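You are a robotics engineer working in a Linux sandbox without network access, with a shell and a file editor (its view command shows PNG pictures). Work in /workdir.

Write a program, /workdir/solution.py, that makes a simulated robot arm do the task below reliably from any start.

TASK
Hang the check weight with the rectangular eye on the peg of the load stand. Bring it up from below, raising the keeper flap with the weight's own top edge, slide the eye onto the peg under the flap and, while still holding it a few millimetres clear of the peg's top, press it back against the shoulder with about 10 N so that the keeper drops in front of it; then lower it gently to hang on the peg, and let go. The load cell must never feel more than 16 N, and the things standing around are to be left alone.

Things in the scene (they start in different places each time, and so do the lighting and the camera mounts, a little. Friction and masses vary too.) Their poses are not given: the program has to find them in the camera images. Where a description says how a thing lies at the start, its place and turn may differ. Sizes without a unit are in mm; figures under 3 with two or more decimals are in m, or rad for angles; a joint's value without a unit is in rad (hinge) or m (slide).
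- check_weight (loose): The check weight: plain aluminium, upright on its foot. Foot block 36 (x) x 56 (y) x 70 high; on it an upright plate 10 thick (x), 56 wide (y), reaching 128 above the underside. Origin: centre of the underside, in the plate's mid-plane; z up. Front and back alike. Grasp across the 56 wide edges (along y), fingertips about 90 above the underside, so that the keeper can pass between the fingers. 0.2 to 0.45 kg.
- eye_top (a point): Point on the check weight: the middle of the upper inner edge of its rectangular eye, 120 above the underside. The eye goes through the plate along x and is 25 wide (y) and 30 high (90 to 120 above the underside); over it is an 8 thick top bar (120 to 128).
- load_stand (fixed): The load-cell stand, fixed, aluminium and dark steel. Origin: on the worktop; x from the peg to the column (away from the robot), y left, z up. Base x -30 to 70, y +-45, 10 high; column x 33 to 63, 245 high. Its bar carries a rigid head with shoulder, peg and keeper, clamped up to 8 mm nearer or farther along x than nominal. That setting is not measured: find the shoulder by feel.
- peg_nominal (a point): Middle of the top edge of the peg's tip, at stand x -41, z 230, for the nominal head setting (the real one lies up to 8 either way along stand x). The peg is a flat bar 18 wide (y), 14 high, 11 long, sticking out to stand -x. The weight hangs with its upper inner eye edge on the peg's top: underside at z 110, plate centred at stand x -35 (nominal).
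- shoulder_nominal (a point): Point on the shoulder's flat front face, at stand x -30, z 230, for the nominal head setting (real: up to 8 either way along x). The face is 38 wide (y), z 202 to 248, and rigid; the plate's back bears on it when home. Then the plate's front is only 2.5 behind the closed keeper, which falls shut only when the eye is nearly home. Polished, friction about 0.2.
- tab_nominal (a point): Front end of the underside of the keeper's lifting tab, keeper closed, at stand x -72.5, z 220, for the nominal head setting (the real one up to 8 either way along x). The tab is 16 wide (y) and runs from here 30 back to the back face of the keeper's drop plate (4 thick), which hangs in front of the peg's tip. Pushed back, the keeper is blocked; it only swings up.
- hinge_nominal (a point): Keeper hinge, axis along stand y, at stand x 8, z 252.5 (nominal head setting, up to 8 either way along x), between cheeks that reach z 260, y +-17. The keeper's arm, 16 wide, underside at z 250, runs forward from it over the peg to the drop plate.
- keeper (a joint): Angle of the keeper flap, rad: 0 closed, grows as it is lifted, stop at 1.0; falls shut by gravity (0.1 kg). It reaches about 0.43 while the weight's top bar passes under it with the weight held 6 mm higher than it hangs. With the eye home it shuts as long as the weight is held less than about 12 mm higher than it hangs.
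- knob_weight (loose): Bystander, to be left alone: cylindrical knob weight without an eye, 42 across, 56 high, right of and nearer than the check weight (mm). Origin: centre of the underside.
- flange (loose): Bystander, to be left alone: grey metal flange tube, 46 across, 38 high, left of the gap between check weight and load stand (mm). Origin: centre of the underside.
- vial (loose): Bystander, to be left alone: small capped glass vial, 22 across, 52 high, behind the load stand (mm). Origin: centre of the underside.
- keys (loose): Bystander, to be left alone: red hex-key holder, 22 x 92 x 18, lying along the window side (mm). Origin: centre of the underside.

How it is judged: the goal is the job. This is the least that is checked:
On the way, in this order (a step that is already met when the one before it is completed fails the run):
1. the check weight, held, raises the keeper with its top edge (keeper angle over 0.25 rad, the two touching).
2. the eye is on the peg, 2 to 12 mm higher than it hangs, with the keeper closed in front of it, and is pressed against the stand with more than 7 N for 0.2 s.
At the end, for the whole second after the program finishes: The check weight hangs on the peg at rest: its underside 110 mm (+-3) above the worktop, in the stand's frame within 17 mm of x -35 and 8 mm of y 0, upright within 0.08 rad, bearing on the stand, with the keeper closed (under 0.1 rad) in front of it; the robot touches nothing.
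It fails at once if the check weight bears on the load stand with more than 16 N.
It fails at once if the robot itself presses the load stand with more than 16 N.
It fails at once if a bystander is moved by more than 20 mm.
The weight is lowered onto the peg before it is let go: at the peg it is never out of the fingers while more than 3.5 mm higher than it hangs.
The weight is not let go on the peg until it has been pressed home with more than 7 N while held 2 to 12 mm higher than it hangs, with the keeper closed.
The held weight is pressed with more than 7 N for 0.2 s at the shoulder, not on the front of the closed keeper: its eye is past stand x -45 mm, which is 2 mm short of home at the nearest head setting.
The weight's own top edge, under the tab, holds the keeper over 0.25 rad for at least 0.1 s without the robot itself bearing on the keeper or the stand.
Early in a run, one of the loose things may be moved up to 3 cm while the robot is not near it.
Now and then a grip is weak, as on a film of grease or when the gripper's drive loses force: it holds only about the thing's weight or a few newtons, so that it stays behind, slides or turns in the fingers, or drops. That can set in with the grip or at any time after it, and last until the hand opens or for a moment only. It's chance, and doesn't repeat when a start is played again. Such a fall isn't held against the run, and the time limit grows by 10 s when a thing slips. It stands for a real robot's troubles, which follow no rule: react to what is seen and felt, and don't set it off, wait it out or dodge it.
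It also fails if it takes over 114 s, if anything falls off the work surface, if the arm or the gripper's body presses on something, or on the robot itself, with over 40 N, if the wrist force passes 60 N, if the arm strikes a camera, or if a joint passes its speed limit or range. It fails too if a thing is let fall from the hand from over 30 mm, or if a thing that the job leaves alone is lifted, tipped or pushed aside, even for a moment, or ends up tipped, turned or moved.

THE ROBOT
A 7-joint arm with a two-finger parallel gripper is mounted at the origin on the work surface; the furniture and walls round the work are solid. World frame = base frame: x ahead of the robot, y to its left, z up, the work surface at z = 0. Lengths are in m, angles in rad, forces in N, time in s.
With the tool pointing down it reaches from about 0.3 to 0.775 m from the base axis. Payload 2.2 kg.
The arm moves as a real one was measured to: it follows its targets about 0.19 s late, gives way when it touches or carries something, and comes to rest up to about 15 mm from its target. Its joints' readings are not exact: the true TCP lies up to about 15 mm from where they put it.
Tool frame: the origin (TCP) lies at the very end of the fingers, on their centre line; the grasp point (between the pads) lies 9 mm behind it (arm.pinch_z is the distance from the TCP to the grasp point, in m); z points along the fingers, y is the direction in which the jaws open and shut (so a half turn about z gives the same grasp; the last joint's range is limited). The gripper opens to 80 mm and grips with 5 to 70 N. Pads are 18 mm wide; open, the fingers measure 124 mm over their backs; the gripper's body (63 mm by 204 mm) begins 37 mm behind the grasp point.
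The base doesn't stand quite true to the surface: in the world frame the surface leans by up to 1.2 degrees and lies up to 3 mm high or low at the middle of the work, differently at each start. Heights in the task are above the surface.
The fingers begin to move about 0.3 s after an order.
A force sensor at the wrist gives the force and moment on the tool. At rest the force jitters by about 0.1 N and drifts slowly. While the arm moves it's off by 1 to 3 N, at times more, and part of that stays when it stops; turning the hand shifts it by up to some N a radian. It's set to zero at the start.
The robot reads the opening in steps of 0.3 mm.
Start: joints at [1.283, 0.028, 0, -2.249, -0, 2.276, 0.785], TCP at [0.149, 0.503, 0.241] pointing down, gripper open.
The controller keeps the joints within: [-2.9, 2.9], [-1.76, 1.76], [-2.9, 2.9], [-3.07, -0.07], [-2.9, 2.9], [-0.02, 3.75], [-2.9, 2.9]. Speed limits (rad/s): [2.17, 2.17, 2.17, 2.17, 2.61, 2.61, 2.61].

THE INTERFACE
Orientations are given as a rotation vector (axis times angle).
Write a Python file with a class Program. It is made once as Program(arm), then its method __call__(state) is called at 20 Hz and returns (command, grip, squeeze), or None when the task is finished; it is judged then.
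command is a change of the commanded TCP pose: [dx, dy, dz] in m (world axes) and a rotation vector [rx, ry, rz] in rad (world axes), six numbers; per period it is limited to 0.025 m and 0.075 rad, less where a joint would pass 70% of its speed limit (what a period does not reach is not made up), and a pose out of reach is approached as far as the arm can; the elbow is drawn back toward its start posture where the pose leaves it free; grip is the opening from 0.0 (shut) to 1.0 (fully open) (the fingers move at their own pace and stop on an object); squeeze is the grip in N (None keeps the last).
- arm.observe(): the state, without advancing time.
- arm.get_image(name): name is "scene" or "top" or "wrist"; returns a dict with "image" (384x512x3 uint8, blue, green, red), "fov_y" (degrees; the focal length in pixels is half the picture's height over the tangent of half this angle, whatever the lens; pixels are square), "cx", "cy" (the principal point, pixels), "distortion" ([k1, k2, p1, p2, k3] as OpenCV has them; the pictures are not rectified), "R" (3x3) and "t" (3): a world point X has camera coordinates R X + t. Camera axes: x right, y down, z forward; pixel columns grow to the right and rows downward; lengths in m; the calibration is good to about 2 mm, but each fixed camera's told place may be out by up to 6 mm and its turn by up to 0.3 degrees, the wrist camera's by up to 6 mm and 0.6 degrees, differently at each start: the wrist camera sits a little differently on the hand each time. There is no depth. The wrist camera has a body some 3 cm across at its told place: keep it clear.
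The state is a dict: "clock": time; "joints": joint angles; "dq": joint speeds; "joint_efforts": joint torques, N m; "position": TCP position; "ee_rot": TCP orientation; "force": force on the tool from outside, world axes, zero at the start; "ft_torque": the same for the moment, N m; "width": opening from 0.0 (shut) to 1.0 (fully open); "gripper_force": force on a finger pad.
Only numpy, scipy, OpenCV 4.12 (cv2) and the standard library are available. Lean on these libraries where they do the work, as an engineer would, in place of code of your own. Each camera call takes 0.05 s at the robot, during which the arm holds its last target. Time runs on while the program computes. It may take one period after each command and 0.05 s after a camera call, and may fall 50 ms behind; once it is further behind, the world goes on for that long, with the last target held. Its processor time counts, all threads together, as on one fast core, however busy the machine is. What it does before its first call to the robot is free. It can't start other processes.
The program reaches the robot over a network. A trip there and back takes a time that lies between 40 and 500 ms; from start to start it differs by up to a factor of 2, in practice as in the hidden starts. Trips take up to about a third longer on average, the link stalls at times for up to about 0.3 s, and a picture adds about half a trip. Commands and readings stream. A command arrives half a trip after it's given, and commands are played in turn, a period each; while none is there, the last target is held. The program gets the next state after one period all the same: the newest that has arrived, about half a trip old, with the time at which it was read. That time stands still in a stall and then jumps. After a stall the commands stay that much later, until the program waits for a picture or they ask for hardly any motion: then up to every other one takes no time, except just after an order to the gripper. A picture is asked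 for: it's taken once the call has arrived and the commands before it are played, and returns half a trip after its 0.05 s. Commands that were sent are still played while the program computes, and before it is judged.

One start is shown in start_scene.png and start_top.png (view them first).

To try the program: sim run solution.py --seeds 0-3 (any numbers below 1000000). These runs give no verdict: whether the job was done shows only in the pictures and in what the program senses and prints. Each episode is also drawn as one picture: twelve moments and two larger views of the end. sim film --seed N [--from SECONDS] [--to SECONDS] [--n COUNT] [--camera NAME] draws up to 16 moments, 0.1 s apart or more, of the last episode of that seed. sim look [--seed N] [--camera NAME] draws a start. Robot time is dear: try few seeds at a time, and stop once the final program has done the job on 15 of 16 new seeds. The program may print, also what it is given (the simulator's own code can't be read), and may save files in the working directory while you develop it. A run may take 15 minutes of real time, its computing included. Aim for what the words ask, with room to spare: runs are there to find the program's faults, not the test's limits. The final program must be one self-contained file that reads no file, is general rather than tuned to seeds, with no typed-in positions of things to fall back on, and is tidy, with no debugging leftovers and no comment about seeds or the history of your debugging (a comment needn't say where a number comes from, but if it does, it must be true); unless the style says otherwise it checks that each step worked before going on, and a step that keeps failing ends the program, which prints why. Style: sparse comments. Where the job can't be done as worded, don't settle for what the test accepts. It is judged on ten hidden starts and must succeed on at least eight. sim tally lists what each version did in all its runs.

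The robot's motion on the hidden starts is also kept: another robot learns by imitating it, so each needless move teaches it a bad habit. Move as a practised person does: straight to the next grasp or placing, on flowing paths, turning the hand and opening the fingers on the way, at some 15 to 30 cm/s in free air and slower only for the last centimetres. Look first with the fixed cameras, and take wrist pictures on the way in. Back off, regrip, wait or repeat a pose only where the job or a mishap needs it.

View /workdir/start_scene.png

View /workdir/start_top.png

```bash
cd /workdir; ls -la; sim --help; sim run --help; sim look --help; sim film --help; nproc; python3 -c "import sys,scipy,numpy;print(sys.version,scipy.__version__,numpy.__version__)"; pip list 2>/dev/null
```

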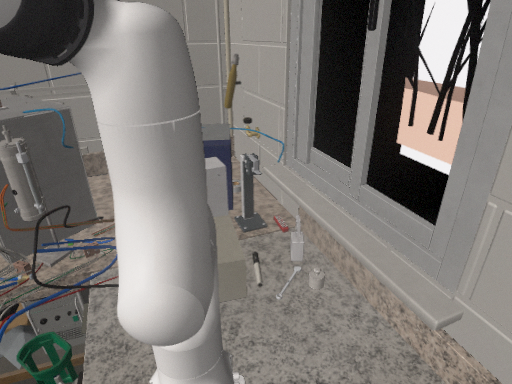

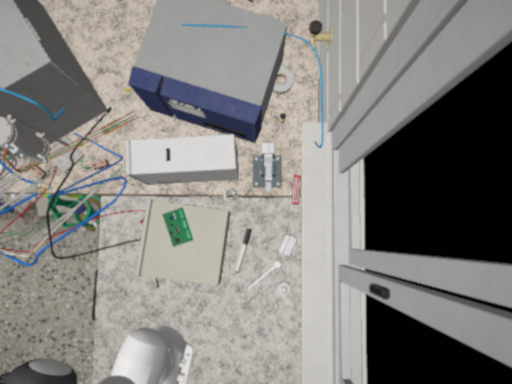

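```text
total 580
drwxr-xr-x  3 agent agent   4096 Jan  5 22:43 .
drwxr-xr-x 23 root  root    4096 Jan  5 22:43 ..
drwxr-xr-x  2 agent agent   4096 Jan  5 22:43 pics
-rw-r--r--  1 agent agent 329845 Jan  1  1970 start_scene.png
-rw-r--r--  1 agent agent 246001 Jan  1  1970 start_top.png
usage: sim [-h] {run,look,film,tally} ...

positional arguments:
  {run,look,film,tally}

options:
  -h, --help            show this help message and exit
usage: sim run [-h] [--seeds SEEDS] [--film] program

positional arguments:
  program

options:
  -h, --help     show this help message and exit
  --seeds SEEDS
  --film
usage: sim look [-h] [--seed SEED] [--camera CAMERA]

options:
  -h, --help       show this help message and exit
  --seed SEED
  --camera CAMERA
usage: sim film [-h] [--seed SEED] [--from START] [--to STOP] [--n N]
                [--camera CAMERA]

options:
  -h, --help       show this help message and exit
  --seed SEED
  --from START
  --to STOP
  --n N
  --camera CAMERA
4
3.13.15 (main, Aug  5 2026, 12:25:43) [GCC 15.3.0] 1.16.1 2.3.5
```

```bash
cd /workdir; ls -la . pics; sim tally; for s in 0 1 2; do sim look --seed $s --camera top; done; sim look --seed 0 --camera wrist; sim look --seed 1; ls pics
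```

```text
.:
total 580
drwxr-xr-x  3 agent agent   4096 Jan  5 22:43 .
drwxr-xr-x 23 root  root    4096 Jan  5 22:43 ..
drwxr-xr-x  2 agent agent   4096 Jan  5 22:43 pics
-rw-r--r--  1 agent agent 329845 Jan  1  1970 start_scene.png
-rw-r--r--  1 agent agent 246001 Jan  1  1970 start_top.png

pics:
total 8
drwxr-xr-x 2 agent agent 4096 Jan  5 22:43 .
drwxr-xr-x 3 agent agent 4096 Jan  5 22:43 ..
no runs yet
picture: /workdir/pics/look_1.png
picture: /workdir/pics/look_2.png
picture: /workdir/pics/look_3.png
picture: /workdir/pics/look_4.png
picture: /workdir/pics/look_5.png
look_1.png
look_2.png
look_3.png
look_4.png
look_5.png
```

```bash
cd /workdir; mkdir -p d; cat > grab.py <<'E'
import numpy as np, pickle, time, os
class Program:
    def __init__(s, arm):
        s.arm=arm; s.n=0
        print([a for a in dir(arm) if not a.startswith('_')], arm.pinch_z)
    def __call__(s, st):
        d={'st':st}
        for n in ('top','scene','wrist'):
            d[n]=s.arm.get_image(n); print(s.arm.observe()['clock'])
        k=len([f for f in os.listdir('d') if f.startswith('g')])
        pickle.dump(d,open('d/g%d.pkl'%(time.time_ns()%10**12),'wb'))
        print(st)
        for n in ('top','scene','wrist'):
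            print(n,{k:v for k,v in d[n].items() if k!='image'}, -np.array(d[n]['R']).T@d[n]['t'])
        return None
E
time sim run grab.py --seeds 0-1; ls d; python3 -c "
import cv2;print(cv2.imread('pics/look_1.png').shape)"
```

View /workdir/pics/look_1.png

View /workdir/pics/look_4.png

```text
seed 0: ran (2.39 s)
  peaks (forces smoothed over 0.04 s; joint_speed as a share of its limit): {'wrist_N': 0.05, 'joint_speed': 0.0}
  printed:
    ['PlanningError', 'get_image', 'observe', 'pinch_z'] 0.0088
    0.25
    0.6417
    0.975
    {'clock': 0.0, 'joints': array([ 1.28289662e+00,  2.66044435e-02, -1.31739666e-03, -2.24813930e+00,
           -9.29719125e-09,  2.27645887e+00,  7.85406290e-01]), 'dq': array([-0.00283705, -0.00166799, -0.00231707, -0.00094388,  0.00115438,
            0.00385657,  0.00062744]), 'joint_efforts': array([  0.06783968, -29.11037431,   0.1761648 ,  20.55080396,
             0.46177446,   2.1836616 ,  -0.05508771]), 'position': array([0.14983932, 0.50354908, 0.24199701]), 'ee_rot': array([-2.51758412e+00, -1.87752623e+00, -2.19190591e-03]), 'force': array([0., 0., 0.]), 'ft_torque': array([-0.00190081, -0.00122952, -0.00285913]), 'gripper_force': 0.0, 'width': 0.9994285714285716}
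    top {'fov_y': 44.53420785720916, 'cx': 258.4704208777382, 'cy': 192.6722091276433, 'distortion': array([0.04655537, 0.        , 0.        , 0.        , 0.        ]), 'R': array([[ 0.00267156, -0.99995235, -0.00938916],
           [-0.99626566, -0.00185119, -0.08632092],
           [ 0.08629943,  0.00958471, -0.99622314]]), 't': array([-0.28502187,  0.48357233,  1.44176699])} [ 0.3581043  -0.29793202  1.47538793]
    scene {'fov_y': 61.215122011516215, 'cx': 259.86220577248764, 'cy': 192.38664335910127, 'distortion': array([-0.0621433,  0.       ,  0.       ,  0.       ,  0.       ]), 'R': array([[-0.39022491, -0.91998227, -0.0368395 ],
           [-0.38617601,  0.19986248, -0.90051267],
           [ 0.83581852, -0.33717595, -0.4332664 ]]), 't': array([-0.11595797,  0.37892797,  0.5832664 ])} [-0.38642166  0.01425064  0.58966734]
    wrist {'fov_y': 67.93233743441759, 'cx': 256.56125161569736, 'cy': 194.410404574609, 'distortion': array([0.00598301, 0.        , 0.        , 0.        , 0.        ]), 'R': array([[ 9.58364908e-01, -2.85546213e-01, -2.50525067e-04],
           [-2.70174501e-01, -9.07056860e-01,  3.22883247e-01],
           [-9.24253286e-02, -3.09372288e-01, -9.46438771e-01]]), 't': array([-0.00153118,  0.45415199,  0.50873722])} [0.17118792 0.56889365 0.33485018]
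seed 1: ran (2.93 s)
  peaks (forces smoothed over 0.04 s; joint_speed as a share of its limit): {'wrist_N': 0.05, 'joint_speed': 0.0}
  printed:
    ['PlanningError', 'get_image', 'observe', 'pinch_z'] 0.0088
    0.3667
    0.9167
    1.4667
    {'clock': 0.0, 'joints': array([ 1.28290048e+00,  2.66199327e-02, -1.33969466e-03, -2.24814045e+00,
            1.05480200e-06,  2.27647503e+00,  7.85398227e-01]), 'dq': array([-0.00245058, -0.00031719,  0.00291248,  0.00187859,  0.00138925,
            0.00198399,  0.00149605]), 'joint_efforts': array([ -0.30256341, -28.73880062,  -0.17854273,  20.72998435,
             0.4799819 ,   2.21648884,  -0.05583628]), 'position': array([0.14984902, 0.50354794, 0.2419898 ]), 'ee_rot': array([-2.51759461e+00, -1.87751240e+00, -2.19113981e-03]), 'force': array([0., 0., 0.]), 'ft_torque': array([ 0.00282141, -0.00645526,  0.00190986]), 'gripper_force': 0.0, 'width': 0.9994285714285716}
    top {'fov_y': 44.53420785720916, 'cx': 258.4704208777382, 'cy': 192.6722091276433, 'distortion': array([0.04655537, 0.        , 0.        , 0.        , 0.        ]), 'R': array([[-0.01918104, -0.99979266,  0.0068349 ],
           [-0.9987777 ,  0.0188492 , -0.04569261],
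           [ 0.04555431, -0.00770298, -0.99893216]]), 't': array([-0.2932527 ,  0.45384764,  1.44826417])} [ 0.38169334 -0.29059062  1.46945951]
    scene {'fov_y': 61.215122011516215, 'cx': 259.86220577248764, 'cy': 192.38664335910127, 'distortion': array([-0.0621433,  0.       ,  0.       ,  0.       ,  0.       ]), 'R': array([[-0.35839571, -0.93356818,  0.00172243],
           [-0.41292341,  0.15686556, -0.8971552 ],
           [ 0.83728536, -0.3222478 , -0.4417121 ]]), 't': array([-0.09310477,  0.38224679,  0.57938868])} [-0.36064336  0.03982572  0.59901805]
    wrist {'fov_y': 67.93233743441759, 'cx': 256.56125161569736, 'cy': 194.410404574609, 'distortion': array([0.00598301, 0.        , 0.        , 0.        , 0.        ]), 'R': array([[ 9.58360206e-01, -2.85561994e-01, -2.50115997e-04],
           [-2.70189224e-01, -9.07051236e-01,  3.22886726e-01],
           [-9.24310455e-02, -3.09374211e-01, -9.46437583e-01]]), 't': array([-0.00153418,  0.45415361,  0.50873213])} [0.17120036 0.56889109 0.33484265]
2 run
g766115073262.pkl
g766696233908.pkl
(384, 512, 3)

real	0m5.708s
user	0m0.029s
sys	0m0.005s
```

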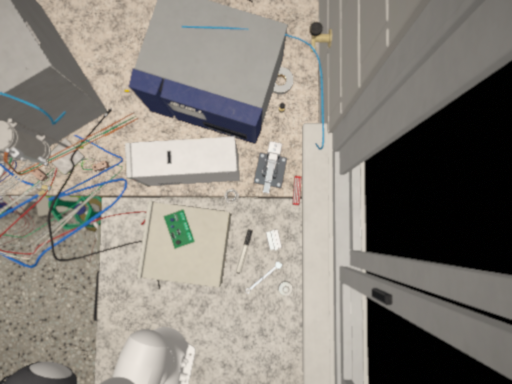

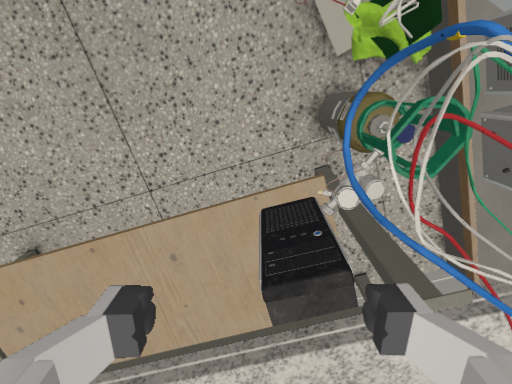

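```bash
cd /workdir; for s in $(seq 3 17); do sim look --seed $s --camera top >/dev/null; done; python3 -c "
import cv2,numpy as np
ids=[1,2,3]+list(range(6,21))
ims=[cv2.resize(cv2.imread(f'pics/look_{i}.png')[100:320,205:325],None,fx=2.5,fy=2.5,interpolation=cv2.INTER_CUBIC) for i in ids]
cv2.imwrite('v.png',np.vstack([np.hstack(ims[i:i+6]) for i in (0,6,12)]))
a=cv2.resize(cv2.imread('start_scene.png')[130:310,190:350],None,fx=5,fy=5,interpolation=cv2.INTER_CUBIC)
b=cv2.resize(cv2.imread('start_top.png')[125:305,190:350],None,fx=5,fy=5,interpolation=cv2.INTER_CUBIC)
cv2.imwrite('v2.png',np.hstack([a,b]))
"
```

View /workdir/v.png

View /workdir/v2.png

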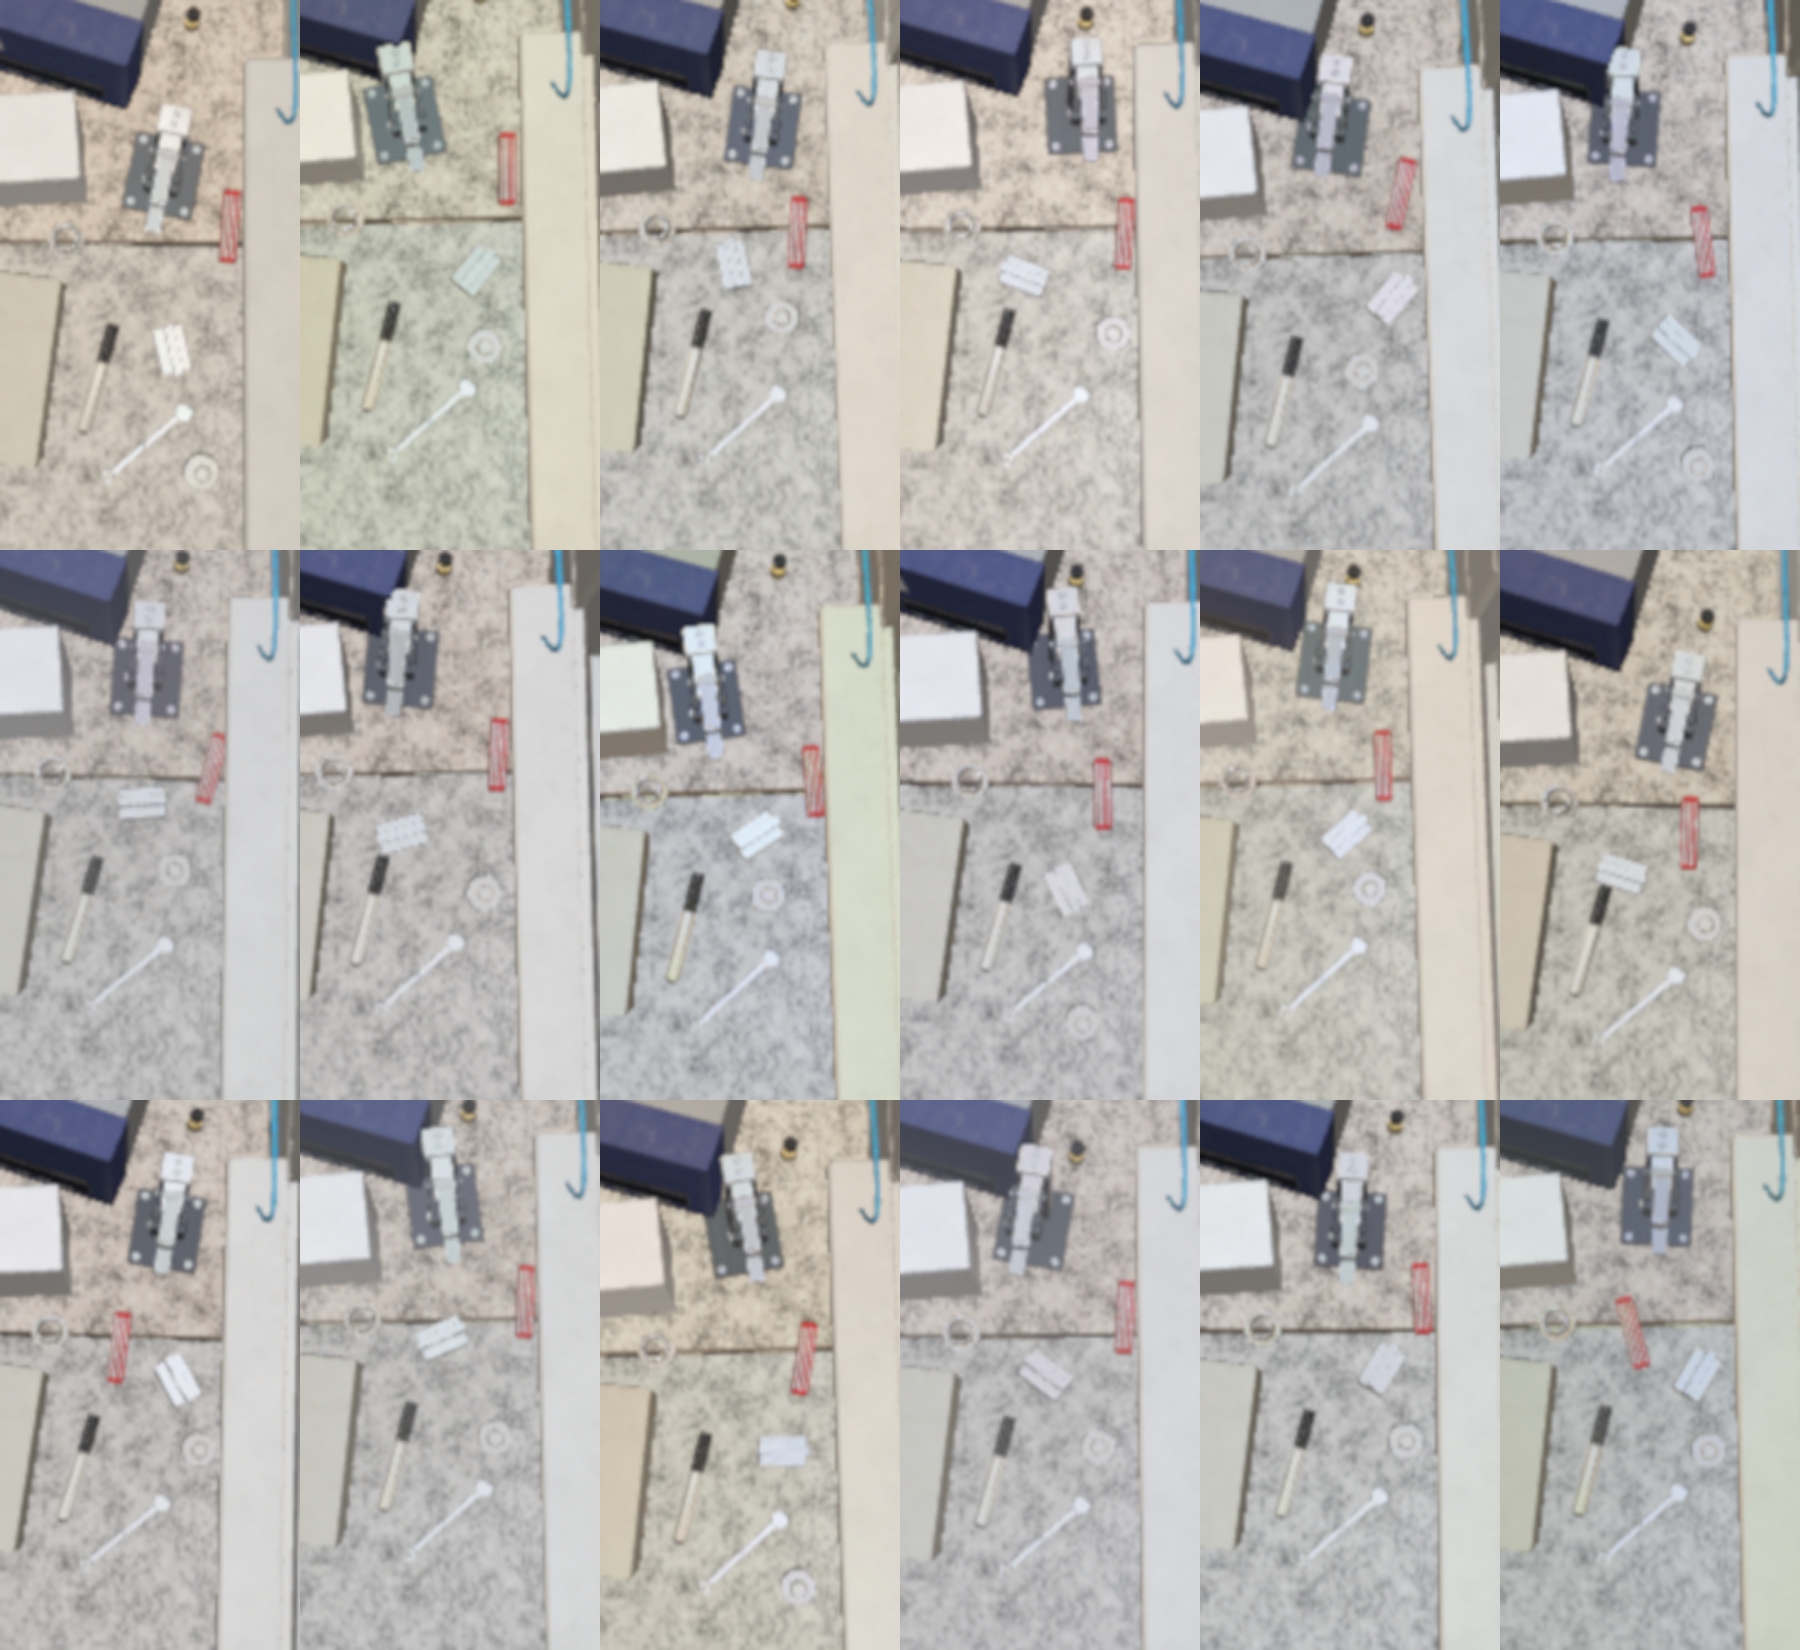

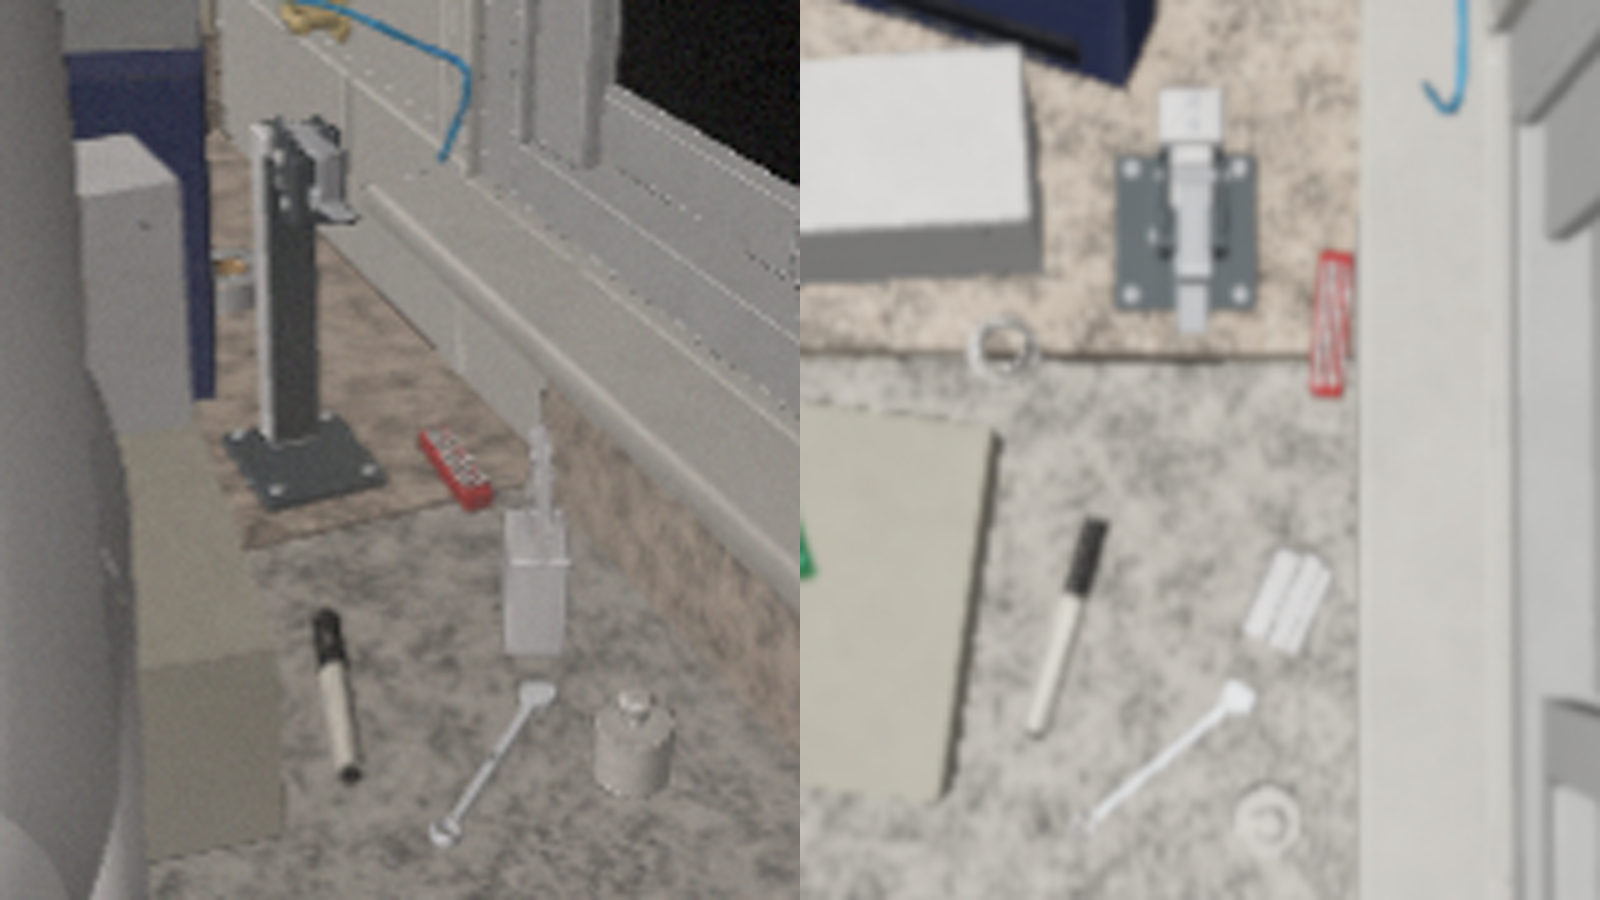

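```bash
cd /workdir; cat > t0.py <<'E'
import pickle,glob,cv2,numpy as np
d=pickle.load(open(sorted(glob.glob('d/g*'))[0],'rb'))
def crop(n,x0,y0,x1,y1,k):
    im=cv2.resize(d[n]['image'][y0:y1,x0:x1],None,fx=k,fy=k,interpolation=cv2.INTER_CUBIC)
    for x in range(x0,x1,20): cv2.putText(im,str(x),((x-x0)*k,12),0,.4,(0,0,255)); cv2.line(im,((x-x0)*k+k//2,0),((x-x0)*k+k//2,20),(0,0,255))
    for y in range(y0,y1,20): cv2.putText(im,str(y),(0,(y-y0)*k),0,.4,(0,0,255)); cv2.line(im,(0,(y-y0)*k+k//2),(20,(y-y0)*k+k//2),(0,0,255))
    return im
cv2.imwrite('v.png',np.hstack([crop('top',120,80,380,340,4),crop('scene',180,80,480,340,4)]))
# keeper envelope against palm
for name,tcp,al in [('90 down',(0,90),0),('90,30',(5,90),30),('90,60',(7,90),60),('90,85',(5,90),85),('hi0',(0,118),0),('hi15',(3,116),15),('hi25',(4,116),25),('hi35',(5,116),35)]:
    a=np.radians(al);worst=1e9
    for xc in np.arange(-62,-34.9,.5):
        ths=[t for t in np.arange(0,.431,.005) if 8-(50.5+8.5*np.sin(t))/np.cos(t)<=xc-5] or [.43]
        t=ths[0]
        for p in [(-80.5,-32.5),(-80.5,-29),(-54.5,2.5),(-30,2.5)]:
            P=np.array([8+p[0]*np.cos(t)+p[1]*np.sin(t)-xc,252.5-p[0]*np.sin(t)+p[1]*np.cos(t)-116])-tcp
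            b=-P[0]*np.sin(a)+P[1]*np.cos(a); l=P[0]*np.cos(a)+P[1]*np.sin(a)
            worst=min(worst,max(46-b,abs(l)-31.5))
    print(name,round(worst,1))
E
python3 t0.py
```

View /workdir/v.png

```text
90 down -25.5
90,30 -18.4
90,60 -12.5
90,85 1.3
hi0 2.5
hi15 2.8
hi25 5.6
hi35 2.8
```

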